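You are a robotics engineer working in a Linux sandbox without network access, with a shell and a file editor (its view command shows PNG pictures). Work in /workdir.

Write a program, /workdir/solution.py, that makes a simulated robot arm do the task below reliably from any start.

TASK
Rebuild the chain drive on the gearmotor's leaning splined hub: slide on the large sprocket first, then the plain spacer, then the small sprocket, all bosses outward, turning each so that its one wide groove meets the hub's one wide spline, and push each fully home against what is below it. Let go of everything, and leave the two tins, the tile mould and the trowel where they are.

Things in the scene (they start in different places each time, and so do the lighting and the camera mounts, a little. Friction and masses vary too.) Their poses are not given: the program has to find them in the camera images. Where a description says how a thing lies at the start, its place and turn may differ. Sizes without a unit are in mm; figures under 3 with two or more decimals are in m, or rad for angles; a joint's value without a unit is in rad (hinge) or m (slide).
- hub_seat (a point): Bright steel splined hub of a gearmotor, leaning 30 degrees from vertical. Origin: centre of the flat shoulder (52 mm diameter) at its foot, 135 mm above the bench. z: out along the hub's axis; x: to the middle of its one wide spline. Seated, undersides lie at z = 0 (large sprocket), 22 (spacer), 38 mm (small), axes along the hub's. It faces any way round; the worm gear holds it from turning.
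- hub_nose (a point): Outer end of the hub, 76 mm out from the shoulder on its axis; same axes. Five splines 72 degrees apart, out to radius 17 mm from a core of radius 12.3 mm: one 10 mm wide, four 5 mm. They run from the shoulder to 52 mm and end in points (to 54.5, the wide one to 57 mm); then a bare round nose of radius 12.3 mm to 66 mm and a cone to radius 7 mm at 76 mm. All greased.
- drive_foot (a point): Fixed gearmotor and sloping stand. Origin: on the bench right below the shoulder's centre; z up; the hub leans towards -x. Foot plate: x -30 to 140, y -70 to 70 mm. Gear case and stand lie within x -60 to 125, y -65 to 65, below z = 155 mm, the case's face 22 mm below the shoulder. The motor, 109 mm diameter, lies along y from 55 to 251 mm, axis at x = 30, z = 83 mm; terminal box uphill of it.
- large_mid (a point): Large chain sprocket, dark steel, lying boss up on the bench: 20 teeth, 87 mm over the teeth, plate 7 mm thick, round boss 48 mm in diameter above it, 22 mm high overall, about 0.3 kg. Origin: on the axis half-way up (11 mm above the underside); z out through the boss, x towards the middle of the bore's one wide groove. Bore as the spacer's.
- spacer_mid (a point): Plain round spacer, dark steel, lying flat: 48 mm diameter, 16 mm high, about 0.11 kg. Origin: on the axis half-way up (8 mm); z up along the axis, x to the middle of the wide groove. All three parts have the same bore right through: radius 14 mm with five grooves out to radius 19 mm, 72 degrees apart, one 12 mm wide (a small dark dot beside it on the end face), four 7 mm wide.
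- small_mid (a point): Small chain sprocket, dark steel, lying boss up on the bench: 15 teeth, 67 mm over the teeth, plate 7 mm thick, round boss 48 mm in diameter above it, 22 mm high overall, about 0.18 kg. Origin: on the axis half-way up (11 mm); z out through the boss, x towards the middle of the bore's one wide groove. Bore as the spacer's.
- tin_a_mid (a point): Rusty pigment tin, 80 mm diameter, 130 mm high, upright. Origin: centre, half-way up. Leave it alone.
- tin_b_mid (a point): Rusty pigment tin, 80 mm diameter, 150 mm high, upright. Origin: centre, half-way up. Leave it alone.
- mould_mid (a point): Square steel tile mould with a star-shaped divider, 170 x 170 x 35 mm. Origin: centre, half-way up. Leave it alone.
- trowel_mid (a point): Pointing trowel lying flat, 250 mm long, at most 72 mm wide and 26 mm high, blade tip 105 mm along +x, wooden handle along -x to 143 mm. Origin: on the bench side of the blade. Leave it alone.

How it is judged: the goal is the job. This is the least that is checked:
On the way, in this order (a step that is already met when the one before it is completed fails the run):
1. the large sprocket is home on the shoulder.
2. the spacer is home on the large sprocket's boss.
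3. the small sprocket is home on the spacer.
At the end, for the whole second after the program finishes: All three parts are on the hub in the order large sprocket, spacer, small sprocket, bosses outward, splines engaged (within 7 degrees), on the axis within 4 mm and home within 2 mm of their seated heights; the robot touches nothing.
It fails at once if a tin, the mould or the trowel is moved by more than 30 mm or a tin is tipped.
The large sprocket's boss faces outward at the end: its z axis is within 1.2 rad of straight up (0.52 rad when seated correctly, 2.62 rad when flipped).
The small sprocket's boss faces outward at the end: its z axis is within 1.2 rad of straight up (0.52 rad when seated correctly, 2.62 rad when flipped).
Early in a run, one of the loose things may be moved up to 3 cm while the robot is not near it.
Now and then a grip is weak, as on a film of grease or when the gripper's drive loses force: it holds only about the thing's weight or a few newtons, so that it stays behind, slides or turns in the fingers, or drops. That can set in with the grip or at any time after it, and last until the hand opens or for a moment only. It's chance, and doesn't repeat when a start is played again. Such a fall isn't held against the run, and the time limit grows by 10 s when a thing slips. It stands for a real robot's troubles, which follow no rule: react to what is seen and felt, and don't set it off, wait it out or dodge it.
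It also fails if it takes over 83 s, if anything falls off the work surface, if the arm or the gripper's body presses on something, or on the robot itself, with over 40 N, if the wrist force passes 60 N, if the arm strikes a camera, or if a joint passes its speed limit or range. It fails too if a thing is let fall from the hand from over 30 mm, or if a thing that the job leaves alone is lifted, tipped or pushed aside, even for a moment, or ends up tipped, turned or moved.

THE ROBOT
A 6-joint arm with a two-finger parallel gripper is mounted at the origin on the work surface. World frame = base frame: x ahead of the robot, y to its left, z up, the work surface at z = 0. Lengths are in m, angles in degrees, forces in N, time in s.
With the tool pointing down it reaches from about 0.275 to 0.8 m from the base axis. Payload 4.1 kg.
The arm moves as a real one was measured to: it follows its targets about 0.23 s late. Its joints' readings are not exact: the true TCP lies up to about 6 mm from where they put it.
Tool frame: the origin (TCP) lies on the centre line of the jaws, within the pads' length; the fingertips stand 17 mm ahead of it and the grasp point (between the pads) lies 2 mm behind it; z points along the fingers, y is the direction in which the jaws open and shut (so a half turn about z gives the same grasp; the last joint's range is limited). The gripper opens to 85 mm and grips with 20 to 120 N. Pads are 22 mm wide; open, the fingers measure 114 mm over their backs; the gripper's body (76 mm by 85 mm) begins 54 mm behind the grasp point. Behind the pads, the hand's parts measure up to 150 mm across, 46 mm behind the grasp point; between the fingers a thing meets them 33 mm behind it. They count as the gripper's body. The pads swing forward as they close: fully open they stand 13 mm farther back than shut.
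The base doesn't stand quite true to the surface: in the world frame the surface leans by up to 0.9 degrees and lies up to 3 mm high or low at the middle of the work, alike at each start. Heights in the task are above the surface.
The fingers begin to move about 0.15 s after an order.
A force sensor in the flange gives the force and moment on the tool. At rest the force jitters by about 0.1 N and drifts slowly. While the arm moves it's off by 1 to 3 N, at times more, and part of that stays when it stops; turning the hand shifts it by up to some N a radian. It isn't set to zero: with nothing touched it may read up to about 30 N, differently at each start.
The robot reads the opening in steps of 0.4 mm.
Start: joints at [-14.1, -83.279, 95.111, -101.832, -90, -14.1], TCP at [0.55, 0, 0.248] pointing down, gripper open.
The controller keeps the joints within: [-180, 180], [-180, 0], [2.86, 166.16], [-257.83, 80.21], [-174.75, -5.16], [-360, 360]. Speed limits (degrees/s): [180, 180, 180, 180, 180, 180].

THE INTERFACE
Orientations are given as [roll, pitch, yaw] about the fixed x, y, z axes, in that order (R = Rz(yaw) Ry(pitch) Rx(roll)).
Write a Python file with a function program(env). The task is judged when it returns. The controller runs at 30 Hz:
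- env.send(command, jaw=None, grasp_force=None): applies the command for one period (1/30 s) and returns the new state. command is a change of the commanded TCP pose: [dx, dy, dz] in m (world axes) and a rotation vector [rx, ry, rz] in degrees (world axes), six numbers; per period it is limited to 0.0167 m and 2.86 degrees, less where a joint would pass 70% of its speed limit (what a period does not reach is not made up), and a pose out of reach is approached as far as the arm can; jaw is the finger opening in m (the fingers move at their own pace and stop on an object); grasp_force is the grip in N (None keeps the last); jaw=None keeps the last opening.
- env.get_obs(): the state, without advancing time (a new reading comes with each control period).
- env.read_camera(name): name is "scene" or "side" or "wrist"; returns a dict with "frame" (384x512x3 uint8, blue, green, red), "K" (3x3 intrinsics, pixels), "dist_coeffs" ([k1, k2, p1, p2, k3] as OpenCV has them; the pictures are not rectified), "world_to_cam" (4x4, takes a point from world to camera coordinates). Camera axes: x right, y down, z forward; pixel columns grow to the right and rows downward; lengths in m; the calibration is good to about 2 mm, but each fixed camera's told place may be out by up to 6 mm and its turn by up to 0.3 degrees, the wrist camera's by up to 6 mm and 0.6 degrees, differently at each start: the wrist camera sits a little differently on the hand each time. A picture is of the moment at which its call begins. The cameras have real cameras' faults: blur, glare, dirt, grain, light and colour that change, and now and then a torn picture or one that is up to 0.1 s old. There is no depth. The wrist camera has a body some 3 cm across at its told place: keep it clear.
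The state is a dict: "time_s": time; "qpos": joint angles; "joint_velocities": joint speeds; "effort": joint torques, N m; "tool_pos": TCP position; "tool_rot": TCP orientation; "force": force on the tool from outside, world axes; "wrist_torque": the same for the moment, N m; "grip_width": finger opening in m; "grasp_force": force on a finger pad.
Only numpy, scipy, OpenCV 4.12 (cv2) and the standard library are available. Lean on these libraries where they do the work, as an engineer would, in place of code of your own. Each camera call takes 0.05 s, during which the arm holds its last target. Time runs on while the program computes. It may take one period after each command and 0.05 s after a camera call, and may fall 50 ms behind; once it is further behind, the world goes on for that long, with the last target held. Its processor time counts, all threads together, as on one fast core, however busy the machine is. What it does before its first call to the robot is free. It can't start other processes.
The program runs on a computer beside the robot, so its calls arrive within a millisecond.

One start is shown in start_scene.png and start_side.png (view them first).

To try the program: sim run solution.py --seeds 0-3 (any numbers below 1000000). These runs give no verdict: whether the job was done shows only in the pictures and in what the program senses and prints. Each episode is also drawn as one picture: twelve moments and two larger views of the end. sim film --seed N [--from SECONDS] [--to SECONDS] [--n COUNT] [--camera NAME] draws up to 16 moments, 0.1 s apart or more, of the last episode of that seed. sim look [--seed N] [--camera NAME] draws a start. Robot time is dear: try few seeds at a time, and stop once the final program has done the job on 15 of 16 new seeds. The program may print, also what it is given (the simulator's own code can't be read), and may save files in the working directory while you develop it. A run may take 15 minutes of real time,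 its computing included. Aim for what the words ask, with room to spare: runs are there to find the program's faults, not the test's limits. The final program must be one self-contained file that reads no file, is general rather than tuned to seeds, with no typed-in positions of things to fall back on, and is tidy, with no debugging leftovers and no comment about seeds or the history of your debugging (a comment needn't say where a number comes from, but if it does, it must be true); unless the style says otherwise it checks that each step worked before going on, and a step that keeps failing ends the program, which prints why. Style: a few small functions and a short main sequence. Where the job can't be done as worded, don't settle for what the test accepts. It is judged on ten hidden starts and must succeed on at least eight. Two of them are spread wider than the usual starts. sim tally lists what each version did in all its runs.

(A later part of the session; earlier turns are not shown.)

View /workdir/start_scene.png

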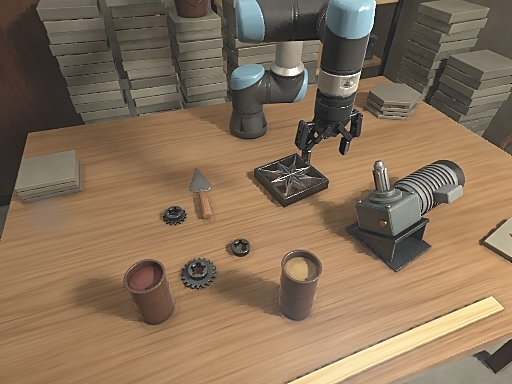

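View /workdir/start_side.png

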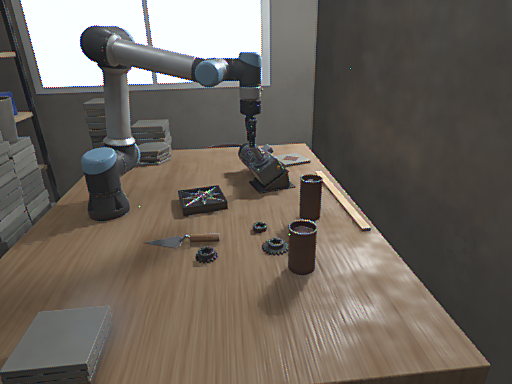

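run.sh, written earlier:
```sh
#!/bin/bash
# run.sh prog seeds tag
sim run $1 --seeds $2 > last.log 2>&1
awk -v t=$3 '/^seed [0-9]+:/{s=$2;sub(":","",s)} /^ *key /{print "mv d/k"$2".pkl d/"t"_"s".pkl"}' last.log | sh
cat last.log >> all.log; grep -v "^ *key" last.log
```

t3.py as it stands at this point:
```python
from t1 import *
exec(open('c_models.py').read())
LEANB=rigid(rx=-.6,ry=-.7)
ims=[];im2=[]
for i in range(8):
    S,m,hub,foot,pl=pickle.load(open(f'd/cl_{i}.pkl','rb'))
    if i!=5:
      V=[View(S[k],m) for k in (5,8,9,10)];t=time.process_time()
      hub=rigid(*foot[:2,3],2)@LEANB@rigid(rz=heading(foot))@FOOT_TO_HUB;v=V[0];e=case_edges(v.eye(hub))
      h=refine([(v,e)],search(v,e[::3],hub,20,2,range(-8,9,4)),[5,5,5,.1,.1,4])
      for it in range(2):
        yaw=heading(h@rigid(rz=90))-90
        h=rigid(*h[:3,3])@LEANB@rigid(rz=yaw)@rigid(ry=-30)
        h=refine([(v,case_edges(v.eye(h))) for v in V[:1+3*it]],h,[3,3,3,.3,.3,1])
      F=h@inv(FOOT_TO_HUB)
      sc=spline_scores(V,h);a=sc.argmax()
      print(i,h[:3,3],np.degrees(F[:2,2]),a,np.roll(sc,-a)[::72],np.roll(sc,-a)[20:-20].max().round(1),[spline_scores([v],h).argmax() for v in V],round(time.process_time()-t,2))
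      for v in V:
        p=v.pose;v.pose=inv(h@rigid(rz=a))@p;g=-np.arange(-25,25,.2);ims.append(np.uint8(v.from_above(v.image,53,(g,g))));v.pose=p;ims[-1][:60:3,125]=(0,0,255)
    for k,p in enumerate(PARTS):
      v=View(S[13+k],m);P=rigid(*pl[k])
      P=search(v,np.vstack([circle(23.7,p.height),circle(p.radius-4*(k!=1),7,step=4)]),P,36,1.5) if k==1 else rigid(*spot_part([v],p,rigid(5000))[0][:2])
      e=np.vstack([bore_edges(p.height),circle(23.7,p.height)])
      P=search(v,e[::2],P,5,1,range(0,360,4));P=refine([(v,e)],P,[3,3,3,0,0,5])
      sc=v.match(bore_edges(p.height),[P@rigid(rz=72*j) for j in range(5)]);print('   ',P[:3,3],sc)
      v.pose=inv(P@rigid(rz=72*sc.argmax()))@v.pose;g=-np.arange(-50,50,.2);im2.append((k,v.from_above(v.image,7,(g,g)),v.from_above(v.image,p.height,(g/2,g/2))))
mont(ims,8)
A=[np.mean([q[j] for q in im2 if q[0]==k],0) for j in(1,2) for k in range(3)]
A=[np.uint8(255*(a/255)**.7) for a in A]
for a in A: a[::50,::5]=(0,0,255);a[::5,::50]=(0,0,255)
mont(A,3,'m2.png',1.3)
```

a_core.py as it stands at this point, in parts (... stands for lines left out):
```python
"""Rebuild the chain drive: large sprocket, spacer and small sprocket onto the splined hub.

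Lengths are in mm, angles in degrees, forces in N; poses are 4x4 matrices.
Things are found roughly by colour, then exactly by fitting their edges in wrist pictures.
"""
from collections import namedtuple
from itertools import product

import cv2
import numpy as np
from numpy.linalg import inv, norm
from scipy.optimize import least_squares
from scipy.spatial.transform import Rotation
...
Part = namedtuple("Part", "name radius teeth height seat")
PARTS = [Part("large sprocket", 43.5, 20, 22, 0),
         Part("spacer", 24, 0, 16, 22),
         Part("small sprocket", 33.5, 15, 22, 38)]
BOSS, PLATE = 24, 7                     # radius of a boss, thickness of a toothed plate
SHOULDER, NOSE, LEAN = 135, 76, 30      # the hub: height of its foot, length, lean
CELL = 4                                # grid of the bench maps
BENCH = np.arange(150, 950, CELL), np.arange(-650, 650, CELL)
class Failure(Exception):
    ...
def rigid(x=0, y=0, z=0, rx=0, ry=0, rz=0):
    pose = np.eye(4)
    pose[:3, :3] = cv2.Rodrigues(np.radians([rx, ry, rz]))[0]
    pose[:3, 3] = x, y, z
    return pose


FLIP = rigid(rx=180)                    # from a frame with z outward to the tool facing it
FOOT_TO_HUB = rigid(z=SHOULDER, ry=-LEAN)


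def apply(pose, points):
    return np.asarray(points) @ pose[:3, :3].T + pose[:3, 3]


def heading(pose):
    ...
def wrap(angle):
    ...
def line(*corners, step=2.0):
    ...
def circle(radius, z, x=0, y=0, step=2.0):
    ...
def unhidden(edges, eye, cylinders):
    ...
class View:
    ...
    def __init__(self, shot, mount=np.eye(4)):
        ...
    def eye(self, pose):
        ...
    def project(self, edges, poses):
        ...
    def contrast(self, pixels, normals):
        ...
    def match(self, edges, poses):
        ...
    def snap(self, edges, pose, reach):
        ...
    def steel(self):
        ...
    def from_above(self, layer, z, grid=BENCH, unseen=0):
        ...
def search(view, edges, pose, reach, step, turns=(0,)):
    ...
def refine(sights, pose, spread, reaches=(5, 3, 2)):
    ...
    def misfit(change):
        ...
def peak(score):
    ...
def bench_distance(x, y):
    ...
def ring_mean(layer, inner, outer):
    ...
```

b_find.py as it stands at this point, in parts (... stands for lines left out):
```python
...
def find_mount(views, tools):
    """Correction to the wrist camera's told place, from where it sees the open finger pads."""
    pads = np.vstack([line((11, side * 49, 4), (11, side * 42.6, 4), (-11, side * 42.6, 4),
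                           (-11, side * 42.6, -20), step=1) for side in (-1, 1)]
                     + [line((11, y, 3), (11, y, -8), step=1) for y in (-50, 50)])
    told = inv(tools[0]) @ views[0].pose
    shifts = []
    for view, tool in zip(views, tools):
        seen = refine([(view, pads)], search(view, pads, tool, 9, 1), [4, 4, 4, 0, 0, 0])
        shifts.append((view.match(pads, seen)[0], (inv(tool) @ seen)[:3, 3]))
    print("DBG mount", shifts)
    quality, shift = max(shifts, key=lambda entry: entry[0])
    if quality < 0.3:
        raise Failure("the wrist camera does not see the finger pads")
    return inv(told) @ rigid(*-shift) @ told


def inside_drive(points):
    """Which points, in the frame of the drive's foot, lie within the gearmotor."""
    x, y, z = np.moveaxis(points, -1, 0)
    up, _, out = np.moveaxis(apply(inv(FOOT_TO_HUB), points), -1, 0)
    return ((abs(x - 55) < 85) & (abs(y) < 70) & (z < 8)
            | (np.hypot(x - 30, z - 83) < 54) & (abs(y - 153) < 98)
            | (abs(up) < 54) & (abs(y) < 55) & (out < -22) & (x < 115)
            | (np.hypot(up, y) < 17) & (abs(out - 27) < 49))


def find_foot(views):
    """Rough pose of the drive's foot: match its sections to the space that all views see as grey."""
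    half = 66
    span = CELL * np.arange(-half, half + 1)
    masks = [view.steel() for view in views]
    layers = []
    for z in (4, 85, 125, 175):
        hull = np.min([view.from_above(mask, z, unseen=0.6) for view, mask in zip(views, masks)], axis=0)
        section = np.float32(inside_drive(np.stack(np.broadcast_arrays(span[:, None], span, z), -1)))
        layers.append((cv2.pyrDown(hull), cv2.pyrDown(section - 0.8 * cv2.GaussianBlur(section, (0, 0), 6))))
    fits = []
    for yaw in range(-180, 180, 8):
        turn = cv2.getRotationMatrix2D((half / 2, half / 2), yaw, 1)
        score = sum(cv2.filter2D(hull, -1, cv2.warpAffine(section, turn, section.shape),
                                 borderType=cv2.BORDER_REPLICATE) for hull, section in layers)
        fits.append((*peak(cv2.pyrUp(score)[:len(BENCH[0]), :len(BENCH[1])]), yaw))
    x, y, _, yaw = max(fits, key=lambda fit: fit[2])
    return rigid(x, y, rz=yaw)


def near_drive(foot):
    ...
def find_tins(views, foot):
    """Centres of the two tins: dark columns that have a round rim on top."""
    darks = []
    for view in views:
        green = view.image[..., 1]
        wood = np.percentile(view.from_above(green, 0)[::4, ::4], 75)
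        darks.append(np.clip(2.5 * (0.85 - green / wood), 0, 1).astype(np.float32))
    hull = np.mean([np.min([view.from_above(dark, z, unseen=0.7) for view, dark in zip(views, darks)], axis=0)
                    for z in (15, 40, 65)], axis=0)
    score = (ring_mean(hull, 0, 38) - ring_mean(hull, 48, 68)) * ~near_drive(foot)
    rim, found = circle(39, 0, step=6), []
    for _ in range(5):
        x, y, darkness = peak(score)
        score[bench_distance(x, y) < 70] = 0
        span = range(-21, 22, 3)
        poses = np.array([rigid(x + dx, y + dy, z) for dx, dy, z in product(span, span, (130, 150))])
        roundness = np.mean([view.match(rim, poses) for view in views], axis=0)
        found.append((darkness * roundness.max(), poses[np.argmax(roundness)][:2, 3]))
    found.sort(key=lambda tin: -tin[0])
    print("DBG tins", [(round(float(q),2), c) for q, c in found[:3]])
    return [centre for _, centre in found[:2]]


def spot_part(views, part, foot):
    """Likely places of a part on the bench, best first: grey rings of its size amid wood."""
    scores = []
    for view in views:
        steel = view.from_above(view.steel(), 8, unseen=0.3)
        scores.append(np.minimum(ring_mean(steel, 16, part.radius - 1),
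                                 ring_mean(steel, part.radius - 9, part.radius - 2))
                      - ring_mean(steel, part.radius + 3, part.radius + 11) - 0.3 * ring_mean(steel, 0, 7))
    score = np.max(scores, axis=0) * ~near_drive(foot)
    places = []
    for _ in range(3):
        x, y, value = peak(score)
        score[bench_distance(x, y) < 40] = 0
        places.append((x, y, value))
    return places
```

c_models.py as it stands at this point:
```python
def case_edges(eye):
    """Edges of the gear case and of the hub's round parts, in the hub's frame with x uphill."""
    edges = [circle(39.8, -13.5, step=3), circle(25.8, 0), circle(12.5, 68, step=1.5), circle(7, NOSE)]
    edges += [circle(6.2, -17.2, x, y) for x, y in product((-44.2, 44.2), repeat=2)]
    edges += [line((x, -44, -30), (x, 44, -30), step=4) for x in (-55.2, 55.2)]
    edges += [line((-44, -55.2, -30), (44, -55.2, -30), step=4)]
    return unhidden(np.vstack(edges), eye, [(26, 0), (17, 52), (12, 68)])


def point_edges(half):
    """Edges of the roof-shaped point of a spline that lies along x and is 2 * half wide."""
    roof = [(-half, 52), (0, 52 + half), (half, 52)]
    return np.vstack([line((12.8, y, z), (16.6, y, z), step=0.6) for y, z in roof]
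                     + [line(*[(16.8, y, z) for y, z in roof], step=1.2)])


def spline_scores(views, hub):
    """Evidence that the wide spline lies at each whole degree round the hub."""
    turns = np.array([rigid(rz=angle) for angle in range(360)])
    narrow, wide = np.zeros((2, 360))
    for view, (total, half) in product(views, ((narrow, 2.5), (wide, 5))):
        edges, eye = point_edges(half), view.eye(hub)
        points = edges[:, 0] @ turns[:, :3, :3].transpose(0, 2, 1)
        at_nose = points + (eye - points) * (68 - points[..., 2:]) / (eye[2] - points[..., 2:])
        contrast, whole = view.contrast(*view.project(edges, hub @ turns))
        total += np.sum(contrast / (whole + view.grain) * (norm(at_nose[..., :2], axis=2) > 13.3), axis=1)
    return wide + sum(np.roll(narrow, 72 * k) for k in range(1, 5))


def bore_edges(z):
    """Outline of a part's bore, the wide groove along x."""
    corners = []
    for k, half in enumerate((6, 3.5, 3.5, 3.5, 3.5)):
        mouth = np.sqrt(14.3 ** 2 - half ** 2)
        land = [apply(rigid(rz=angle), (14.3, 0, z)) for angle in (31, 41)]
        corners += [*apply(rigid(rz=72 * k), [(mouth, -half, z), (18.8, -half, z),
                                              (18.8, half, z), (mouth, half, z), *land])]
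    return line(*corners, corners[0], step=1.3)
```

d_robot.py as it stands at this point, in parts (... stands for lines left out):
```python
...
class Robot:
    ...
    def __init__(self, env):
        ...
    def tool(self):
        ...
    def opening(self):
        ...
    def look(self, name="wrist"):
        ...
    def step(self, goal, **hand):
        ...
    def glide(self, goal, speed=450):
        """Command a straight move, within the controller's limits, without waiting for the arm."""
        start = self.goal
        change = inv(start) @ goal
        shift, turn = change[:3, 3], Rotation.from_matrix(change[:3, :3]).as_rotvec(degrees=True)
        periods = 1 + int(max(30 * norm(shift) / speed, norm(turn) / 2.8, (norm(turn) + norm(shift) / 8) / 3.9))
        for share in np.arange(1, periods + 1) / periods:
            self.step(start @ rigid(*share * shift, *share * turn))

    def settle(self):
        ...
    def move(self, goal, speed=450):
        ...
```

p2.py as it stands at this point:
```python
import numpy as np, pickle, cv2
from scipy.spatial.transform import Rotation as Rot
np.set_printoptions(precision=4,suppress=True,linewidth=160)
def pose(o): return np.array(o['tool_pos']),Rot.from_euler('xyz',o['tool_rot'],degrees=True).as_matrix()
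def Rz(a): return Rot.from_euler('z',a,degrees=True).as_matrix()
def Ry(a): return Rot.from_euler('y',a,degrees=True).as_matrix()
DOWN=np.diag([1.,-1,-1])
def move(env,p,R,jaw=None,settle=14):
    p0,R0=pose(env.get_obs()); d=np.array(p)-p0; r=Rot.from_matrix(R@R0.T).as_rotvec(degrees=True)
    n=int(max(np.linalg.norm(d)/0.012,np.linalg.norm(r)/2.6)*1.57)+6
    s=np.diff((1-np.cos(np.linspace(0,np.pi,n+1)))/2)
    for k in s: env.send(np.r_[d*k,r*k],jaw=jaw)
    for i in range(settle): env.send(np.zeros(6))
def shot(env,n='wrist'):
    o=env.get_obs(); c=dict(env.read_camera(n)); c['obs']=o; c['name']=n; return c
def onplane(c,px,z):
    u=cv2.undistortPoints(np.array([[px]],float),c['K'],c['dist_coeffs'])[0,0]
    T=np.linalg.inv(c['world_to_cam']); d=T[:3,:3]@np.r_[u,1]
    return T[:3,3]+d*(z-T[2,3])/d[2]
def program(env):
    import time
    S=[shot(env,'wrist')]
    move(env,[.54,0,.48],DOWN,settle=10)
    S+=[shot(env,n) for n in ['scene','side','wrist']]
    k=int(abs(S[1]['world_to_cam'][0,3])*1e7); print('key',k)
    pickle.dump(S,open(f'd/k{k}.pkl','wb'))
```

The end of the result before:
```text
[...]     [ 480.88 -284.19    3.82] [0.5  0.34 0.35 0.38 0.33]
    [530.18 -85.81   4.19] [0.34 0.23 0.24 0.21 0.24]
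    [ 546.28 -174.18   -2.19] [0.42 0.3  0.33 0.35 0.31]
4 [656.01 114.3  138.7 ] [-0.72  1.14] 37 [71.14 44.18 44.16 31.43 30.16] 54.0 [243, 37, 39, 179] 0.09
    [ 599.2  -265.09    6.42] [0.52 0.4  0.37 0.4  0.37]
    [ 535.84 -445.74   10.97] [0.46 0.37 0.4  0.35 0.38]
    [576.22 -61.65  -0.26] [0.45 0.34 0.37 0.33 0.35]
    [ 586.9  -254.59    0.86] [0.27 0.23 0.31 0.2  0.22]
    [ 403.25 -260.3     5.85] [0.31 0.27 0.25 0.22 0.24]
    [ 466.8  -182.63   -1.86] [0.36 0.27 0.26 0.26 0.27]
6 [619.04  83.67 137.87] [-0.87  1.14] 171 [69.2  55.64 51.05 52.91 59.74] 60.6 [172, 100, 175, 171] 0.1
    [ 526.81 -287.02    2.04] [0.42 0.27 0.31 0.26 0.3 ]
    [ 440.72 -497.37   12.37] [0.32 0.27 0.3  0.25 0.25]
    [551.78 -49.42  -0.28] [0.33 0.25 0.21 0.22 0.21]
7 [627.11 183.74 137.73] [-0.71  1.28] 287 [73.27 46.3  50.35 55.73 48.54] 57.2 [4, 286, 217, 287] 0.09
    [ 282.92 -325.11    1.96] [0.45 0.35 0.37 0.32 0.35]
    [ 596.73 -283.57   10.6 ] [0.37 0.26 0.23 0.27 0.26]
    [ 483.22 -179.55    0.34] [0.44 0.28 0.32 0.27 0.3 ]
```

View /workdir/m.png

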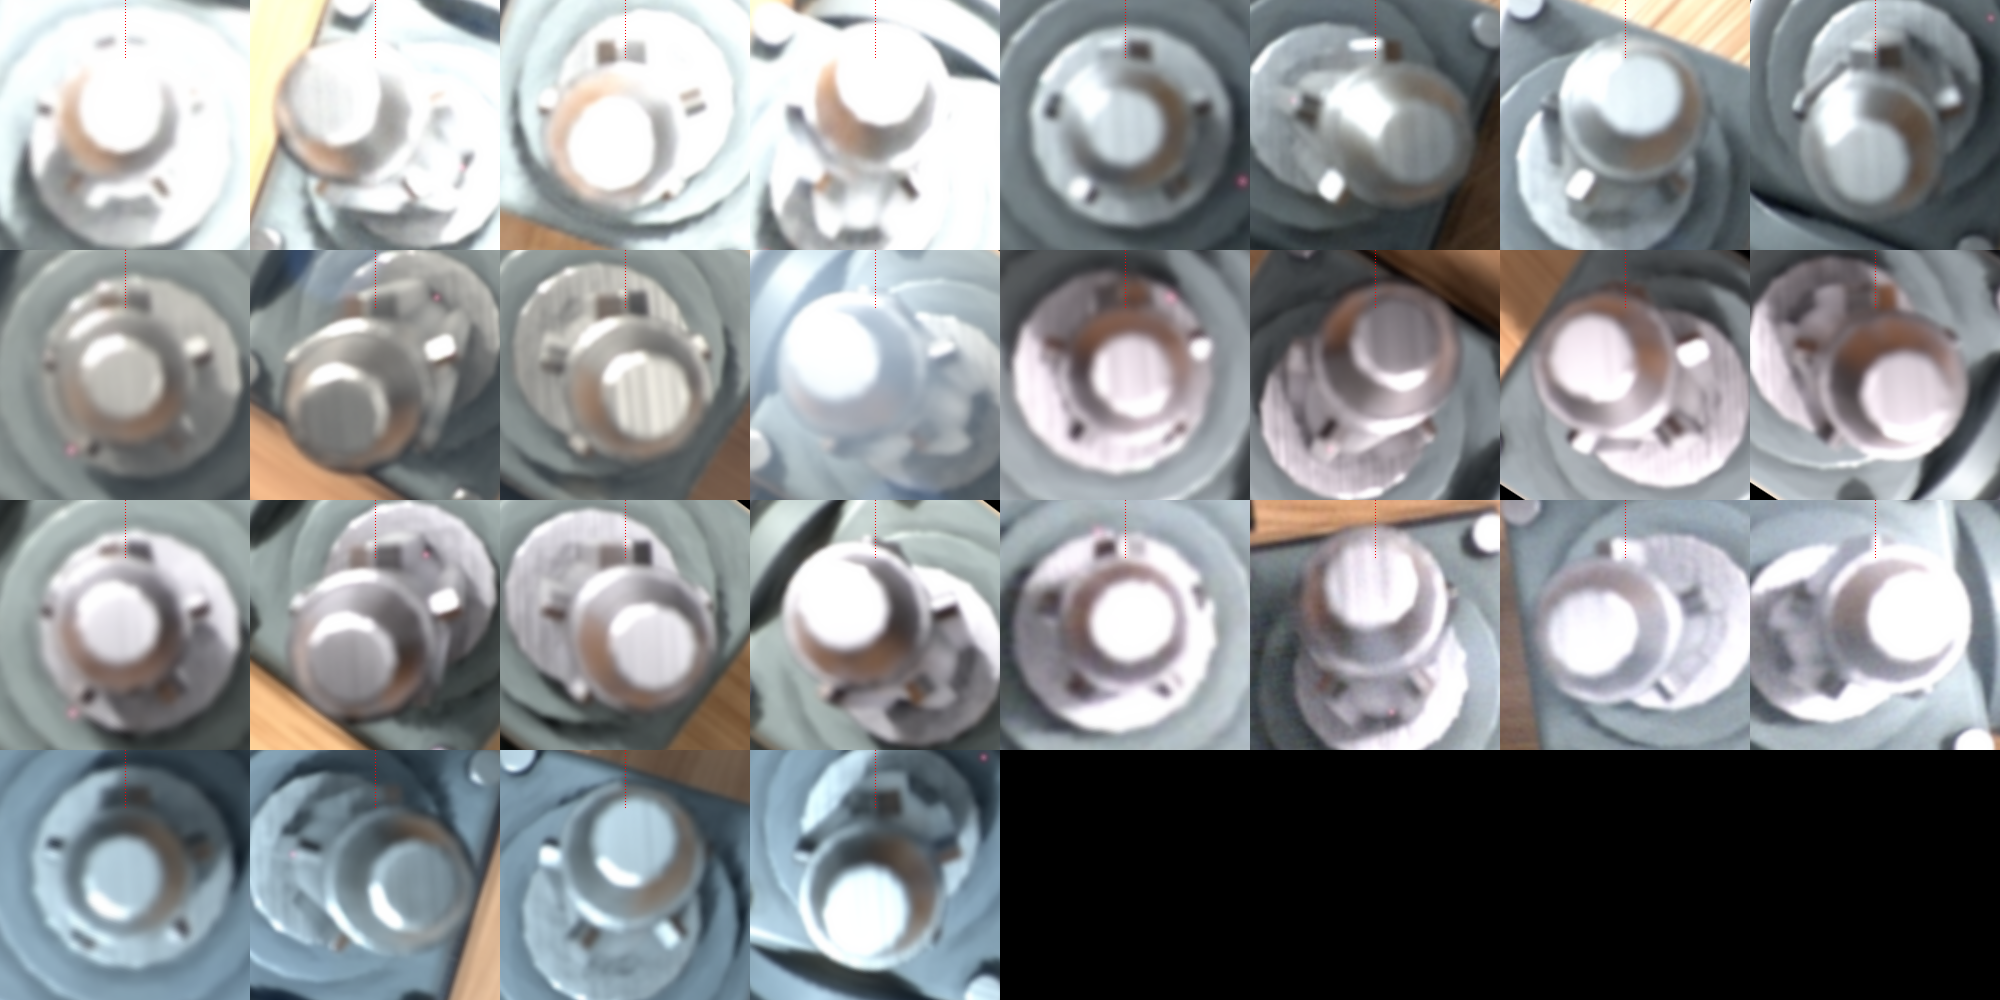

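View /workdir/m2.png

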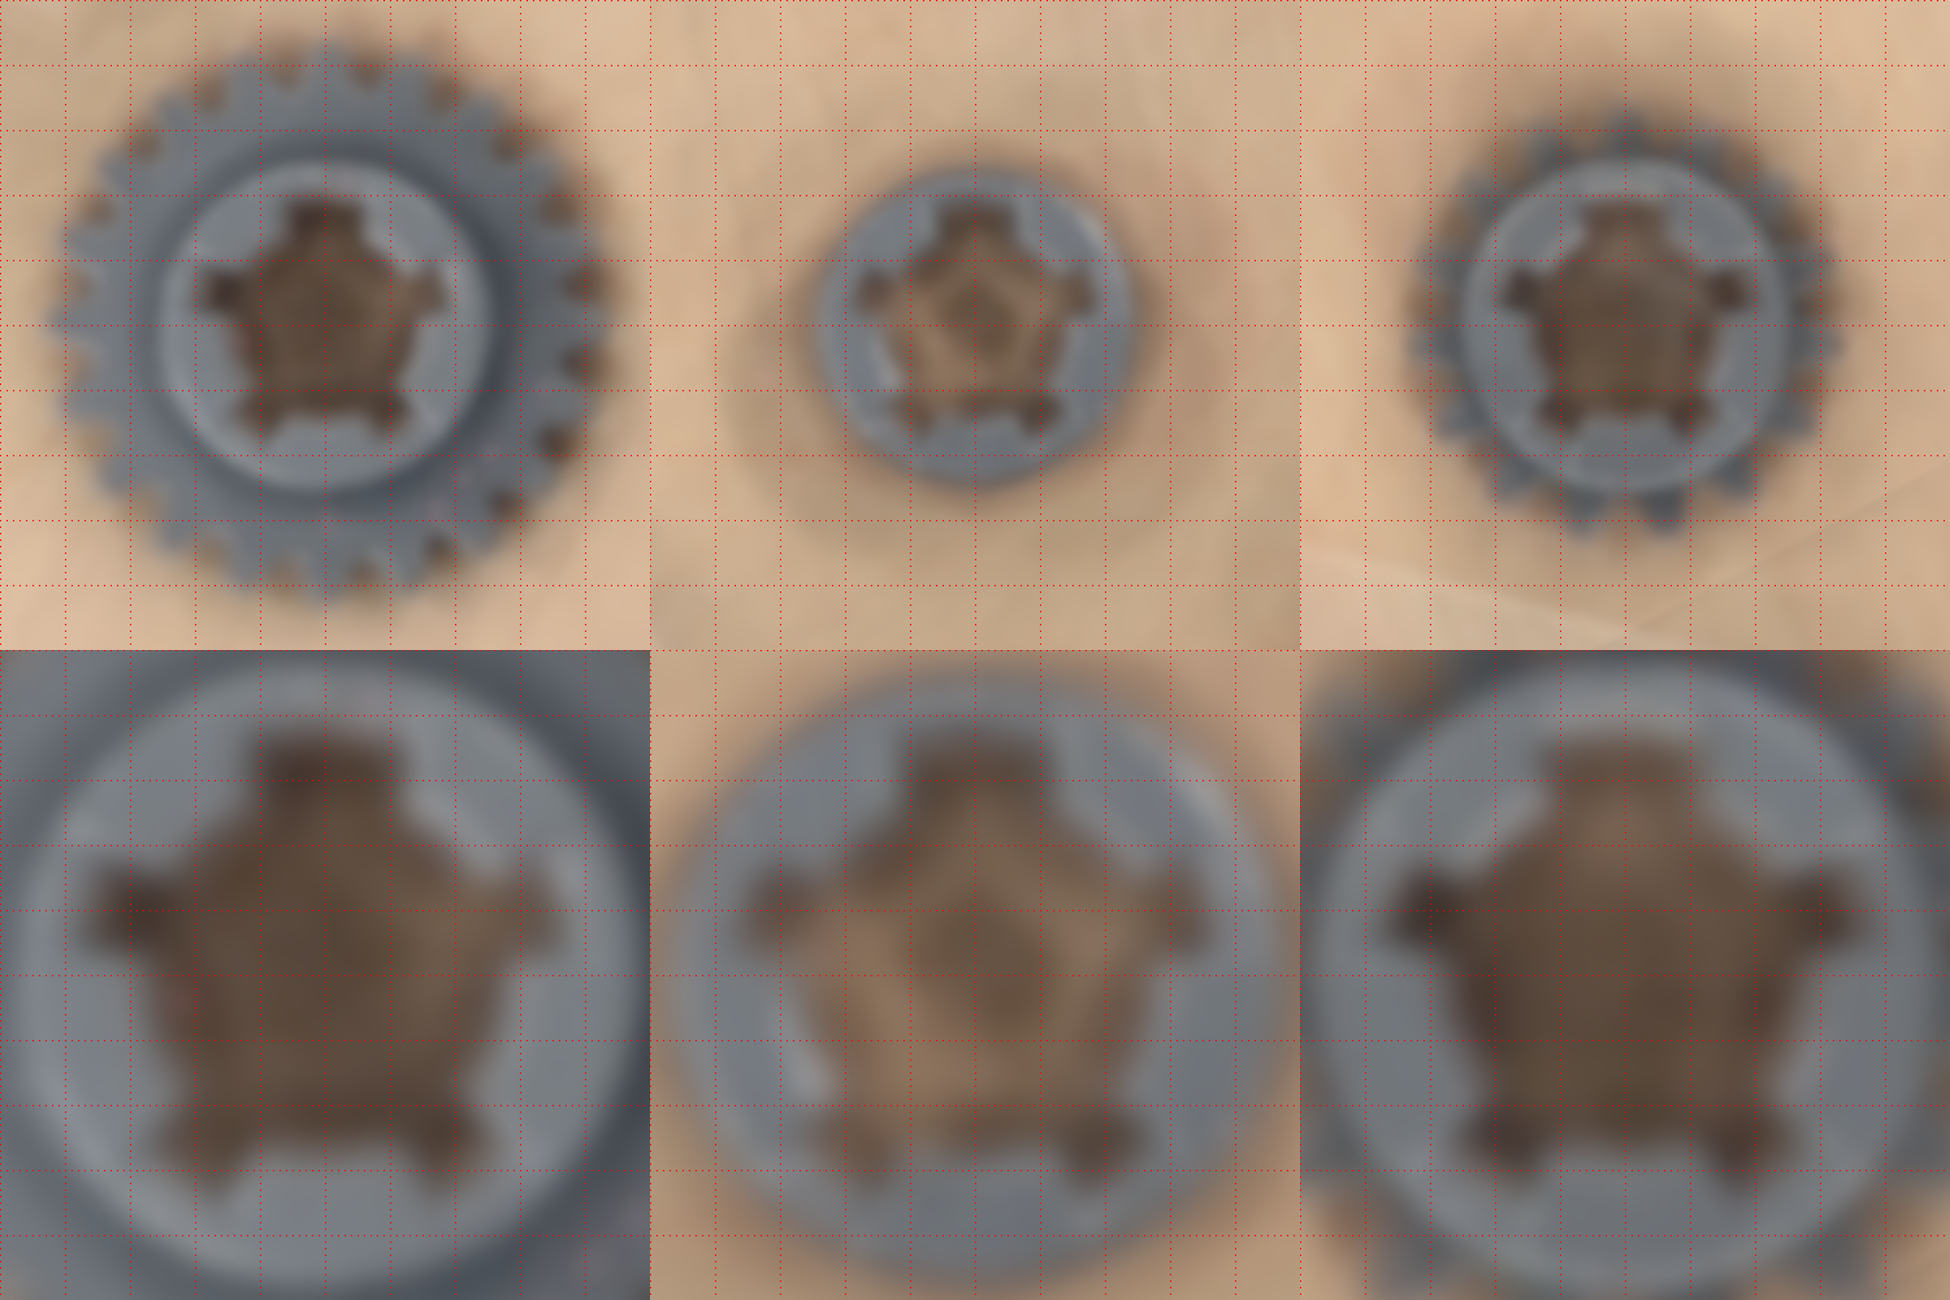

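```bash
cd /workdir; python3 - <<'E'
a=open('a_core.py').read();b=open('b_find.py').read();c=open('c_models.py').read();d=open('d_robot.py').read()
a=a.replace('''CELL = 4   ''','''TIPS, GRIP_DEPTH = 14, 11               # on a boss: fingertips ahead of the TCP, and below its top
GAP, GRIP = 61, 60                      # jaw opening round a boss, grip force
TRAVEL = 212                            # TCP height that clears the tins with a part in hand
CELL = 4   ''').replace('''FOOT_TO_HUB = ''','''BENCH_LEAN = rigid(rx=-0.8, ry=-0.7)    # the bench as measured from the base, alike at each start
FOOT_TO_HUB = ''').replace('''def wrap(''','''def on_bench(x, y, yaw=0):
    return rigid(x, y, BENCH_LEAN[2, :2] @ (x - 500, y - 120)) @ BENCH_LEAN @ rigid(rz=yaw)


def wrap(''')
b=b[:b.index('def spot_part')]
b=b[:b.index('    told = inv')]+'''    fits = []
    for view, tool in zip(views, tools):
        seen = refine([(view, pads)], search(view, pads, tool, 10, 1), [4, 4, 4, 0, 0, 0.6])
        fits.append((view.match(pads, seen)[0], inv(view.pose) @ tool @ inv(seen) @ view.pose))
        print("DBG mount", fits[-1][0], (inv(tool) @ seen)[:3, 3], heading(inv(tool) @ seen))
    quality, mount = max(fits, key=lambda fit: fit[0])
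    if quality < 0.3:
        raise Failure("the wrist camera does not see the finger pads")
    return mount


'''+b[b.index('def inside_drive'):]
b=b.replace('''def find_foot(views):''','def find_foot(scene, overviews):').replace('''    masks = [view.steel() for view in views]
''','''    masks = [(scene, scene.steel())] + [(view, view.steel()[:FINGER_ROW]) for view in overviews]
''').replace('unseen=0.6) for view, mask in zip(views, masks)','unseen=0.5) for view, mask in masks').replace('return rigid(x, y, rz=yaw)','return on_bench(x, y, yaw)')
b=b.replace('''        hull = np.min([view.from_above(mask, z, unseen=0.5) for view, mask in masks], axis=0)
''','''        fixed, *wrist = [view.from_above(mask, z, unseen=np.nan) for view, mask in masks]
        hull = np.fmin(fixed, np.nan_to_num(np.fmin.reduce(wrist), nan=0.25))
''')
b=b.replace("return [centre for _, centre in found[:2]]","return [centre for quality, centre in found[:2] if quality > 0.14]").replace('Centres of the two tins','Centres of the tins that show')
a=a.replace('CELL = 4   ','FINGER_ROW = 232                        # the hand shows below this row of a wrist picture\nCELL = 4   ')
c=c[:c.index('def bore_edges')]
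d=d.replace('norm(shift) / 8','norm(shift) / 4.5')
e='''def part_edges(part, eye, hidden_by=()):
    """Edges of a part that the eye can see; origin on its underside, x to the wide groove."""
    bore = [corner for k, half in enumerate((6, 3.5, 3.5, 3.5, 3.5))
            for corner in apply(rigid(rz=72 * k), [(14.8 - half / 6, -half, part.height), (18.7, -half, part.height),
                                                   (18.7, half, part.height), (14.8 - half / 6, half, part.height)])]
    outline = circle(BOSS + 0.1, 1)
    if part.teeth:
        tip, root = part.radius - 0.5, part.radius - 6.5
        tooth = line((root, -4, 5), (tip, -1.2, 5), (tip, 1.2, 5), (root, 4, 5), step=2.2)
        outline = np.vstack([apply(rigid(rz=360 * k / part.teeth), tooth) for k in range(part.teeth)])
    edges = np.vstack([line(*bore, bore[0], step=1.2), circle(BOSS - 0.2, part.height - 0.5), outline])
    return unhidden(edges, eye, [(BOSS - 0.7, part.height - 0.5), *hidden_by])


def past_fingers(edges, pose, view, tool, opening):
    """The edge samples of a thing at a pose that the fingers do not hide."""
    points, eye = apply(inv(tool) @ pose, edges[:, 0]), view.eye(tool)
    x, y, z = np.moveaxis(points + np.linspace(0, 0.6, 30)[:, None, None] * (eye - points), -1, 0)
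    return edges[~np.any((abs(x) < 12.5) & (abs(y) > opening / 2 - 1) & (abs(y) < opening / 2 + 12) & (z < TIPS), axis=0)]


def fit_part(robot, view, part, guess, reach, turns, spread):
    """Pose of a part near a guess, how well it shows, and the evidence for each groove as the wide one."""
    def edges_at(pose):
        return past_fingers(part_edges(part, view.eye(pose)), pose, view, robot.tool(), max(robot.opening(), 2 * BOSS))

    pose = guess
    tries = [search(view, edges_at(start)[::3], start, reach, 1, range(-6, 7, 3))
             for start in (guess @ rigid(rz=turn) for turn in turns)]
    pose = max(tries, key=lambda tried: view.match(edges_at(tried), tried)[0])
    pose = refine([(view, edges_at(pose))], pose, spread, (3, 2))
    return pose, view.match(edges_at(pose), pose)[0]


def wide_groove(views, part, pose):
    """The pose turned by whole grooves so that its x axis points to the wide one."""
    sides = {half: np.vstack([line((14.3, y, part.height), (18.3, y, part.height), step=0.5) for y in (-half, half)])
             for half in (6, 3.5)}
    poses = [pose @ rigid(rz=72 * k) for k in range(5)]
    evidence = sum(view.match(sides[6], poses) - view.match(sides[3.5], poses) for view in views)
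    print("DBG groove", evidence)
    return poses[np.argmax(evidence)]


def part_map(view, part):
    """Bench map of how much each place looks like a grey ring of the part's size amid wood."""
    steel = view.from_above(view.steel(), 10, unseen=0.3)
    ring = np.minimum(ring_mean(steel, 16, part.radius - 1), ring_mean(steel, part.radius - 9, part.radius - 2))
    return ring - ring_mean(steel, part.radius + 2, part.radius + 9) - 0.2 * ring_mean(steel, 0, 7)


def spot_parts(views, parts, foot):
    """Rough bench positions of the parts: the likeliest set of places that lie apart."""
    options, free = [], ~near_drive(foot)
    for part in parts:
        score = np.max([part_map(view, part) for view in views], axis=0) * free
        options.append([])
        for _ in range(4):
            options[-1].append(peak(score))
            score[bench_distance(*options[-1][-1][:2]) < 45] = 0
    apart = [places for places in product(*options)
             if all(norm(np.subtract(a, b)[:2]) > 45 for a, b in combinations(places, 2))]
    best = max(apart, key=lambda places: sum(place[2] for place in places))
    print("DBG spots", np.array(best).ravel())
    return {part: place[:2] for part, place in zip(parts, best) if place[2] > 0.3}


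# ---------------------------------------------------------------- planning a grasp

def obstacle_points(tins, foot):
    """Points on the tall things that the hand must keep clear of."""
    grid = np.mgrid[-60:141:10, -70:261:10, 5:211:10].reshape(3, -1).T
    return np.vstack([apply(foot, grid[inside_drive(grid)])]
                     + [circle(41, z, x, y, step=8)[:, 0] for x, y in tins for z in range(20, 161, 20)])


def clearance(tool, camera, obstacles):
    """Least distance from the obstacle points to the fingers, links, body and camera."""
    boxes = np.array([[(0, 0, -6), (13, 47, 20)], [(0, 0, -60), (20, 75, 36)],
                      [(0, 0, -150), (38, 43, 94)], [camera[:3, 3], (20, 20, 20)]])
    outside = np.abs(apply(inv(tool), obstacles)[:, None] - boxes[:, 0]) - boxes[:, 1]
    return norm(np.maximum(outside, 0), axis=2).min(initial=100)


def plan_grasp(robot, view, part, pose, hub, obstacles):
    """The tool's pose in the part's frame: clear of other things, with little turning to do."""
    span = np.arange(-60, 61)
    xx, _, yy = cv2.split(view.from_above(view.tensor, pose[2, 3] + 10, (pose[0, 3] + span, pose[1, 3] + span)))
    clutter = (xx + yy) / (xx + yy + (3 * view.grain) ** 2) * (np.hypot(span[:, None], span) > part.radius + 4)
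    fingers = np.array([(x, side * y, 0) for x, y, side in product(range(-16, 17, 2), range(30, 52, 2), (-1, 1))])
    obstacles = obstacles[norm(obstacles[:, :2] - pose[:2, 3], axis=1) < 150]
    plans = []
    for spin, tilt in product(range(0, 360, 10), (0, -7, 7, -14, 14)):
        grasp = rigid(z=part.height - GRIP_DEPTH, rz=spin) @ rigid(ry=tilt) @ rigid(z=TIPS) @ FLIP
        tool = pose @ grasp
        rows, columns = np.round(fingers @ tool[:2, :3].T + 60).astype(int).T
        to_grasp, to_hub = wrap(heading(tool) - heading(robot.goal)), wrap(heading(hub @ grasp) - heading(tool))
        wrist = robot.state["qpos"][5] - np.cumsum([to_grasp, to_hub])
        room = clearance(tool, robot.camera, obstacles)
        cost = (max(0, 25 - room) ** 2 / 30 + 12 * clutter[rows, columns].mean() + abs(tilt) / 4
                + abs(to_grasp) / 100 + abs(wrist[1]) / 300)
        if np.abs(wrist).max() < 290 and abs(to_grasp) < 176 and room > 5:
            plans.append((cost, grasp, (round(room), tilt, round(to_grasp), round(to_hub), clutter[rows, columns].mean())))
    if not plans:
        raise Failure(f"no room to grasp the {part.name}")
    print("DBG grasp", min(plans, key=lambda plan: plan[0])[2])
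    return min(plans, key=lambda plan: plan[0])[1]


'''
d=d.rstrip()+'''

    def camera_at(self, pose):
        """The tool pose that faces a frame and has the wrist camera at its origin."""
        return pose @ FLIP @ rigid(*-self.camera[:3, 3])

    def jaws(self, opening, wait=0):
        for _ in range(1 + wait):
            self.step(self.goal, jaw=opening / 1000, grasp_force=GRIP)

    def holds(self):
        return 40 < self.opening() < 52

    def wrench(self):
        return np.array([self.state["force"], self.state["wrist_torque"]])

    def tare(self):
        readings = []
        for _ in range(3):
            self.step(self.goal)
            readings.append(self.wrench())
        return np.mean(readings, axis=0)


'''
f='''# ---------------------------------------------------------------- the steps

def overlook(robot, stations):
    """Wrist pictures of the bench from high above the stations, and the tool's poses."""
    views, tools = [], []
    robot.jaws(85)
    for x, y in stations:
        robot.move(rigid(x, y, 460) @ FLIP)
        views.append(robot.look())
        tools.append(robot.tool())
    return views, tools


def survey(robot):
    """Calibrate the wrist camera, then find the drive's foot, the parts and the tins."""
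    views, tools = overlook(robot, [(550, -260), (560, 80)])
    mount = find_mount(views, tools)
    robot.mount, robot.camera = robot.mount @ mount, robot.camera @ mount
    for view in views:
        view.pose = view.pose @ mount
    fixed = [robot.look("scene"), robot.look("side")]
    foot = find_foot(fixed[0], views)
    return foot, spot_parts(views, PARTS, foot), find_tins(fixed, foot)


def measure_hub(robot, foot):
    """Poses of the hub's seat with x to each of its splines, the likeliest wide one first."""
    hub = foot @ FOOT_TO_HUB
    robot.move(robot.camera_at(hub @ rigid(z=240)))
    views = [robot.look()]
    edges = case_edges(views[0].eye(hub))
    hub = refine([(views[0], edges)], search(views[0], edges[::3], hub, 22, 2, range(-8, 9, 4)), [5, 5, 5, 1, 0.1, 4])
    if views[0].match(edges, hub)[0] < 0.2:
        raise Failure("the gear case is not where it seemed to be")
    hub = rigid(*hub[:3, 3]) @ BENCH_LEAN @ rigid(rz=heading(hub @ rigid(rz=90)) - 90) @ rigid(ry=-LEAN)
    bearings = [180, 90, 0, 270]
    while bearings:
        x, y, _ = apply(rigid(rz=bearings.pop(0)), (22, 0, 0))
        robot.move(robot.camera_at(hub @ rigid(x, y, 175)))
        views.append(robot.look())
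        if not bearings:
            hub = refine([(view, case_edges(view.eye(hub))) for view in views], hub, [3, 3, 3, 0.3, 0.3, 1])
            scores = spline_scores(views, hub)
            angles = sorted((np.argmax(scores) + 72 * np.arange(5)) % 360, key=lambda angle: -scores[angle])
            print("DBG hub", hub[:3, 3], hub[:3, 2] * 57.3, angles, scores[angles], np.roll(scores, -angles[0])[15:-15].max(), robot.state["time_s"])
            if len(views) == 5 and np.roll(scores, -angles[0])[15:-15].max() > 0.85 * scores.max():
                bearings = angles[:2]
    robot.glide(robot.camera_at(hub @ rigid(z=270)))
    return [hub @ rigid(rz=angle) for angle in angles]


def inspect(robot, part, place):
    """Look straight down on a part on the bench; returns the view and the part's pose."""
    yaw = heading(robot.goal) + np.clip(robot.state["qpos"][5], -60, 60)
    robot.move(robot.camera_at(rigid(*place, TRAVEL - robot.camera[2, 3], rz=yaw)))
    view = robot.look()
    near = bench_distance(*place) < 45
    likeness = {kind: peak(part_map(view, kind) * near) for kind in PARTS}
    pose, quality = fit_part(robot, view, part, on_bench(*likeness[part][:2]), 5, range(0, 72, 15), [3, 3, 0.5, 0, 0, 5])
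    print("DBG inspect", part.name, np.array([v[2] for v in likeness.values()]), pose[:3, 3], quality, robot.state["time_s"])
    if quality < 0.15 or likeness[part][2] < 0.8 * max(value for _, _, value in likeness.values()):
        raise Failure(f"the {part.name} does not lie boss up where it seemed to be")
    return view, wide_groove([view], part, pose)


def pick(robot, part, view, pose, grasp):
    """Grasp a part by its boss and lift it; returns its pose in the tool's frame."""
    robot.jaws(GAP)
    above = rigid(z=28) @ pose @ grasp
    robot.glide(rigid(z=TRAVEL - above[2, 3]) @ above)
    robot.jaws(GAP, wait=5)
    robot.move(above, 300)
    near = robot.look()
    seen, quality = fit_part(robot, near, part, pose, 5, [0], [3, 3, 2, 0, 0, 5])
    print("DBG near", (inv(pose) @ seen)[:3, 3], heading(inv(pose) @ seen), quality, seen[:3, 3], on_bench(*seen[:2, 3])[2, 3])
    if quality < 0.15:
        raise Failure(f"the {part.name} is not under the hand")
    zero = robot.wrench()
    robot.move(seen @ grasp, 120)
    print("DBG down", (robot.wrench() - zero)[0])
    robot.jaws(30, wait=14)
    print("DBG shut", (robot.wrench() - zero)[0], robot.opening(), robot.state["grasp_force"], robot.state["time_s"])
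    if not robot.holds():
        raise Failure(f"the jaws did not close on the {part.name}'s boss")
    held = inv(robot.tool()) @ wide_groove([view, near], part, seen)
    robot.glide(rigid(z=TRAVEL + 20 - robot.goal[2, 3]) @ robot.goal, 350)
    robot.jaws(30, wait=3)
    return held


def present(robot, part, held, hub):
    """Carry the part to the hub's nose; returns its pose in the hand as seen there."""
    if robot.holds():
        robot.glide(hub @ rigid(z=NOSE + 50) @ inv(held))
        robot.move(hub @ rigid(z=NOSE + 12) @ inv(held), 150)
    if not robot.holds():
        raise Failure(f"the {part.name} slipped out of the hand")
    seen, quality = fit_part(robot, robot.look(), part, robot.tool() @ held, 4, [0], [2, 2, 1, 0.3, 0.3, 5])
    seen = inv(robot.tool()) @ seen
    print("DBG held", held[:3, 3], seen[:3, 3], Rotation.from_matrix((seen @ inv(held))[:3, :3]).as_rotvec(degrees=True), quality, robot.opening(), robot.state["time_s"])
    return seen


def slide_on(robot, part, held, hub):
    """Slide the part down the hub, yielding sideways and in turn; returns the height it stops at."""
    z = NOSE + 5
    robot.move(hub @ rigid(z=z) @ inv(held))
    zero, give, pressed = robot.tare(), np.zeros(3), 0
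    for _ in range(300):
        pose = robot.tool() @ held
        height = (inv(hub) @ pose)[2, 3]
        force, torque = robot.wrench() - zero
        torque = torque + np.cross(apply(robot.tool(), (0, 0, -180)) - pose[:3, 3], force) / 1000
        (fx, fy, push), twist = force @ hub[:3, :3], torque @ hub[:3, 2]
        load = np.array([fx, fy, 100 * twist])
        give += np.clip(0.012 * (load - np.clip(load, -2, 2)), -0.2, 0.2)
        TRACE.append((robot.state["time_s"], part.seat, z, height, *load, push, *give, robot.opening()))  # DBG
        pressed = pressed + 1 if push > 8 else 0
        if pressed > (6 if height < part.seat + 3 else 40) or height < part.seat - 4 or not robot.holds():
            break
        speed = 8 if z < part.seat + 3 else 14 if 50 < z < 59 else 25 if z > 50 else 40
        z -= min(speed, 0.4 * (14 - push)) / 30 if push > 4 else speed / 30
        if push > 4:
            z = max(z, height - 1.5)
        robot.step(hub @ rigid(give[0], give[1], z, rz=give[2]) @ inv(held))
    print("DBG slid", height - part.seat, give, push, robot.state["time_s"])
    return height


def let_go(robot, part, hub):
    """Open, back off along the hub and look; returns how high the part sits, or None if it is not on."""
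    robot.jaws(68, wait=10)
    out = NOSE + 35 - (inv(hub) @ robot.goal)[2, 3]
    robot.move(rigid(*out * hub[:3, 2]) @ robot.goal, 250)
    view = robot.look()
    heights = np.arange(part.seat - 4, NOSE, 0.5)
    match = [view.match(part_edges(part, view.eye(hub @ rigid(z=z)), [(17, 55 - z), (13, NOSE - z)]), hub @ rigid(z=z))[0]
             for z in heights[:20]]
    print("DBG seated", heights[np.argmax(match)] - part.seat, max(match), robot.state["time_s"])
    robot.glide(rigid(*35 * hub[:3, 2]) @ robot.goal)


def program(env):
    robot = Robot(env)
    foot, places, tins = survey(robot)
    hubs = measure_hub(robot, foot)
    for part in PARTS:
        view, pose = inspect(robot, part, places[part])
        seen = find_tins([robot.look("scene"), robot.look("side")], foot)
        tins = seen if len(seen) == 2 else tins + seen
        grasp = plan_grasp(robot, view, part, pose, hubs[0], obstacle_points(tins, foot))
        held = present(robot, part, pick(robot, part, view, pose, grasp), hubs[0])
        slide_on(robot, part, held, hubs[0])
        let_go(robot, part, hubs[0])
'''
open('dev.py','w').write((a+b+c+e+d+f).replace('import product','import combinations, product'))
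E
cat > wrap.py <<'E'


import pickle,traceback
np.set_printoptions(precision=2,suppress=True,linewidth=200,legacy='1.25')
TRACE=[]
_print=print
def print(*a): _print(*[round(float(x),2) if isinstance(x,(float,np.floating)) else x for x in a])
class Rec:
    def __init__(s,env): s.env=env;s.S=[];s.L=[];s.get_obs=env.get_obs
    def send(s,c,**k):
        o=s.env.send(c,**k);s.L.append(o);return o
    def read_camera(s,n):
        o=s.env.get_obs();c=dict(s.env.read_camera(n));c.update(obs=o,name=n,tag=traceback.extract_stack(limit=3)[0].name);s.S.append(c);return c
_program=program;_refine=refine;FITS=[];_look=Robot.look
def look(s,n='wrist'):
    v=_look(s,n);v.idx=len(s.env.S)-1;s.env.S[-1].update(mount=s.mount,tag=traceback.extract_stack(limit=2)[0].name);return v
Robot.look=look
def refine(sights,pose,*a,**k):
    r=_refine(sights,pose,*a,**k);FITS.append(([(v.idx,e) for v,e in sights],pose,r));return r
def program(env):
    env=Rec(env)
    try: _program(env)
    except Exception: _print(traceback.format_exc()[-600:])
    finally:
        k=int(abs([c for c in env.S if c['name']=='scene'][0]['world_to_cam'][0,3])*1e7); print('key',k)
        pickle.dump((env.S,env.L,FITS,TRACE),open(f'd/k{k}.pkl','wb'))
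E
cat > go.sh <<'E'
cat dev.py wrap.py > trial.py; ./run.sh trial.py $1 r | sed 's/    DBG //; s/(forces smoothed.*limit)//'
E
chmod +x go.sh; ./go.sh 1-3
```

```text
seed 1: ran (52.99 s, 0.33 s of it while the program computed)
  peaks : {'wrist_N': 40.82, 'joint_speed': 0.5}
  printed:
mount 0.53 [-4.44 -4.15  0.42] 0.02
mount 0.58 [-4.49 -4.18  0.29] -0.09
spots [ 550.   -134.      0.94  526.   -422.      0.91  686.   -190.      0.89]
tins [(0.25, array([ 615., -421.])), (0.23, array([ 777., -112.])), (0.07, array([715., 131.]))]
hub [617.2  192.86 138.32] [-25.6  -13.57  49.43] [291, 3, 219, 147, 75] [74.4  45.69 42.5  35.94 29.28] 55.03 8.51
inspect large sprocket [0.88 0.14 0.3 ] [ 544.61 -150.01    4.27] 0.38 10.29
groove [-0.31 -0.55 -0.34 -0.54  0.59]
tins [(0.26, array([ 615., -421.])), (0.23, array([ 777., -112.])), (0.07, array([531.,  45.]))]
grasp (100, 0, -1, 23, 0.01873276)
near [-0.11 -0.15  1.04] -0.3 0.43 [ 544.42 -149.97    5.31] 4.31
down [0.04 0.53 0.11]
shut [-0.93  1.61  8.53] 45.42 60.08 13.46
groove [ 1.2  -1.01 -0.98 -0.86 -1.06]
held [-0.41 -0.13 25.59] [-0.25  0.3  22.63] [-0.02  0.03  0.36] 0.23 45.42 16.02
slid 3.37 [-0.58 -0.89  0.88] 12.98 21.57
seated 2.0 0.11 22.98
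inspect spacer [0.05 0.86 0.4 ] [ 526.25 -418.56    7.93] 0.39 25.23
groove [-0.11  0.72 -0.38 -0.02 -0.41]
tins [(0.27, array([ 615., -424.])), (0.22, array([ 777., -112.])), (0.07, array([715., 131.]))]
grasp (20, 7, 168, -115, 0.049984988)
near [0.37 2.24 1.66] -0.95 0.46 [ 524.12 -417.7     9.55] 7.8
down [0.47 0.07 0.25]
shut [-0.07  0.28  4.52] 45.42 61.57 30.16
groove [ 0.62 -0.52 -0.37 -0.54 -0.41]
held [ 0.95  0.2  19.41] [ 0.78 -0.07 18.31] [-0.03  0.01  0.7 ] 0.35 45.42 33.89
slid 1.83 [-0.66 -0.3  -0.16] 29.76 37.27
seated 0.5 0.27 38.58
inspect small sprocket [0.23 0.32 0.86] [ 686.97 -188.61    6.54] 0.34 40.49
groove [-0.2  -0.33  0.3  -0.41 -0.44]
tins [(0.26, array([ 615., -421.])), (0.22, array([ 777., -112.])), (0.05, array([363., -41.]))]
grasp (23, 0, 1, 126, 0.03137151)
near [-0.41 -0.45  2.22] 0.39 0.37 [ 687.23 -188.05    8.76] 6.59
down [-0.24  0.21 -0.38]
shut [-0.36  0.32  5.48] 45.42 61.0 43.59
groove [ 0.68 -1.08 -0.92 -0.52 -0.66]
held [-0.38 -0.18 25.69] [-1.05  0.5  25.63] [ 0.04 -0.33 -1.13] 0.39 45.42 46.99
slid 0.33 [-1.29 -0.93  1.94] 33.25 50.34
seated 1.5 0.12 51.54
seed 2: ran (49.86 s, 0.33 s of it while the program computed)
  peaks : {'wrist_N': 16.56, 'joint_speed': 0.66}
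  printed:
mount 0.6 [-6.7   0.89  2.26] 0.47
mount 0.64 [-6.39  0.88  2.22] 0.37
spots [ 534.   -398.      0.72  674.   -166.      0.8   414.   -286.      0.7 ]
tins [(0.4, array([ 796., -129.])), (0.38, array([ 640., -416.])), (0.09, array([432., -27.]))]
hub [594.31  75.1  139.97] [-29.42   0.88  49.17] [36, 180, 108, 252, 324] [83.09 44.32 40.91 36.24 32.05] 50.93 8.41
inspect large sprocket [0.7  0.16 0.22] [ 531.65 -394.15    7.57] 0.36 10.56
groove [-0.35 -0.25 -0.28 -0.52  0.26]
tins [(0.4, array([ 640., -416.])), (0.4, array([ 796., -129.])), (0.06, array([446., -25.]))]
grasp (27, 0, -165, 106, 0.039274827)
near [-2.96 -2.    2.19] 0.05 0.38 [ 528.83 -391.9     9.69] 7.5
down [-0.57 -0.16  0.01]
shut [-0.78  0.8   7.15] 45.42 60.2 15.46
groove [-0.06 -0.44 -0.37 -0.36 -0.05]
held [ 0.66  0.49 26.68] [-0.84  0.51 25.05] [0.15 0.21 0.34] 0.21 45.03 19.46
slid 54.34 [-2.1   0.    0.64] 13.09 22.84
seated 3.5 0.03 23.94
inspect spacer [0.1  0.74 0.4 ] [ 668.28 -157.62    6.46] 0.35 26.06
groove [-0.05 -0.56  0.09  0.21 -0.4 ]
tins [(0.4, array([ 640., -415.])), (0.39, array([ 796., -129.])), (0.08, array([435., -21.]))]
grasp (30, 0, 72, 179, 0.109907955)
near [-0.   -3.4   1.79] -1.61 0.46 [ 666.39 -154.76    8.19] 5.87
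down [-0.39  0.17  0.16]
shut [-0.63  0.02  4.81] 45.42 61.63 29.86
groove [-0.44  0.29 -0.54 -0.41  0.9 ]
held [ 0.69 -0.25 20.5 ] [-1.07  0.39 20.42] [-0.01  0.38 -0.93] 0.3 45.42 32.96
slid 51.94 [0.   0.   0.05] 13.93 35.98
seated 1.5 0.04 37.01
inspect small sprocket [0.13 0.16 0.22] [ 412.33 -277.35    4.3 ] 0.27 39.39
groove [-0.26 -0.18  0.36 -0.17 -0.18]
tins [(0.43, array([ 640., -413.])), (0.4, array([ 796., -129.])), (0.06, array([411., -67.]))]
grasp (100, -7, 8, 180, 0.041151848)
near [-0.72 -1.34  1.44] 0.51 0.4 [ 412.27 -275.81    5.72] 4.45
down [-0.11  0.09  0.07]
shut [-1.25  1.91 11.72] 45.42 59.47 42.66
groove [ 0.85 -1.05 -0.76 -0.34 -0.52]
resync [ 96.65 198.67 -69.91] 0.33
resync [  34.63  210.08 -100.41] 0.25
    Traceback (most recent call last):
      File "/workdir/trial.py", line 674, in program
        try: _program(env)
             ~~~~~~~~^^^^^
      File "/workdir/trial.py", line 650, in program
        held = present(robot, part, pick(robot, part, view, pose, grasp), hubs[0])
      File "/workdir/trial.py", line 593, in present
        robot.move(hub @ rigid(z=NOSE + 12) @ inv(held), 150)
        ~~~~~~~~~~^^^^^^^^^^^^^^^^^^^^^^^^^^^^^^^^^^^^^^^^^^^
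      File "/workdir/trial.py", line 475, in move
        raise Failure("the arm did not reach its target")
    program.Failure: the arm did not reach its target
    
seed 3: ran (55.73 s, 0.3 s of it while the program computed)
  peaks : {'wrist_N': 59.22, 'joint_speed': 0.5}
  printed:
mount 0.57 [-1.46  0.3  -1.65] 0.12
mount 0.62 [-1.4   0.42 -2.11] 0.13
spots [ 502.   -286.      0.79  530.    -86.      0.91  546.   -174.      0.77]
tins [(0.42, array([ 752., -125.])), (0.4, array([ 651., -411.])), (0.08, array([443., -36.]))]
hub [578.17  64.75 137.81] [-27.92  -7.55  49.46] [214, 70, 142, 358, 286] [75.48 55.42 52.65 51.08 45.49] 63.11 8.48
inspect large sprocket [0.78 0.12 0.34] [ 481.75 -284.78    5.49] 0.41 10.4
groove [-0.56  0.5  -0.14 -0.36 -0.3 ]
tins [(0.43, array([ 752., -125.])), (0.41, array([ 651., -411.])), (0.07, array([141., 405.]))]
grasp (100, 0, -45, 164, 0.017647272)
near [-1.1  -0.26  1.5 ] 0.58 0.51 [ 481.56 -285.88    7.  ] 5.44
down [ 0.34  0.04 -0.13]
shut [-1.16  1.22  8.54] 45.42 60.1 13.9
groove [ 1.32 -0.62 -1.06 -0.8  -1.27]
held [-0.43  0.16 25.69] [ 1.92  0.74 23.03] [ 1.01 -0.87  0.64] 0.31 45.42 17.53
slid 4.42 [-0.23 -3.44  0.63] 31.88 28.32
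seated 5.5 0.15 29.72
inspect spacer [0.1  0.87 0.33] [528.5  -88.09   3.28] 0.33 31.5
groove [-0.1  -0.49  0.28 -0.01  0.15]
tins [(0.43, array([ 752., -125.])), (0.38, array([ 651., -411.])), (0.1, array([401., -21.]))]
grasp (43, 0, 4, 81, 0.05135615)
near [-0.54 -3.14  0.38] 2.89 0.54 [530.63 -85.71   3.65] 3.25
down [-0.28  0.13 -0.14]
shut [-1.95  1.05  9.24] 45.82 59.96 34.67
groove [ 1.39 -1.15 -0.71 -0.69 -0.77]
held [-0.14 -0.47 19.67] [-0.95  0.46 19.52] [ 1.6  -0.27  1.97] 0.34 45.42 37.3
slid 0.62 [ 0.33 -0.46 -0.75] 32.1 40.88
seated 0.5 0.21 42.22
inspect small sprocket [0.19 0.4  0.72] [ 545.08 -174.76    4.46] 0.34 44.23
groove [-0.15 -0.24 -0.52  0.43 -0.39]
tins [(0.44, array([ 752., -125.])), (0.39, array([ 651., -411.])), (0.08, array([401., -21.]))]
grasp (100, 0, 3, -27, 0.045961723)
near [-1.99  1.1   2.19] 0.34 0.42 [ 546.41 -172.9     6.64] 4.66
down [-0.24 -0.15  0.21]
shut [-2.08  0.56  8.98] 45.42 59.88 47.33
groove [ 0.71 -0.46 -0.46 -0.27 -0.8 ]
held [ 0.09 -0.46 25.71] [-2.57 -0.31 27.64] [-0.1   0.14 -0.14] 0.3 45.42 49.77
slid -0.05 [ 1.63 -0.45  2.75] 30.08 53.05
seated 4.0 0.25 54.28
seed 1 drawn, picture: /workdir/pics/film_29_1.png
seed 2 drawn, picture: /workdir/pics/film_29_2.png
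seed 3 drawn, picture: /workdir/pics/film_29_3.png
3 run
```

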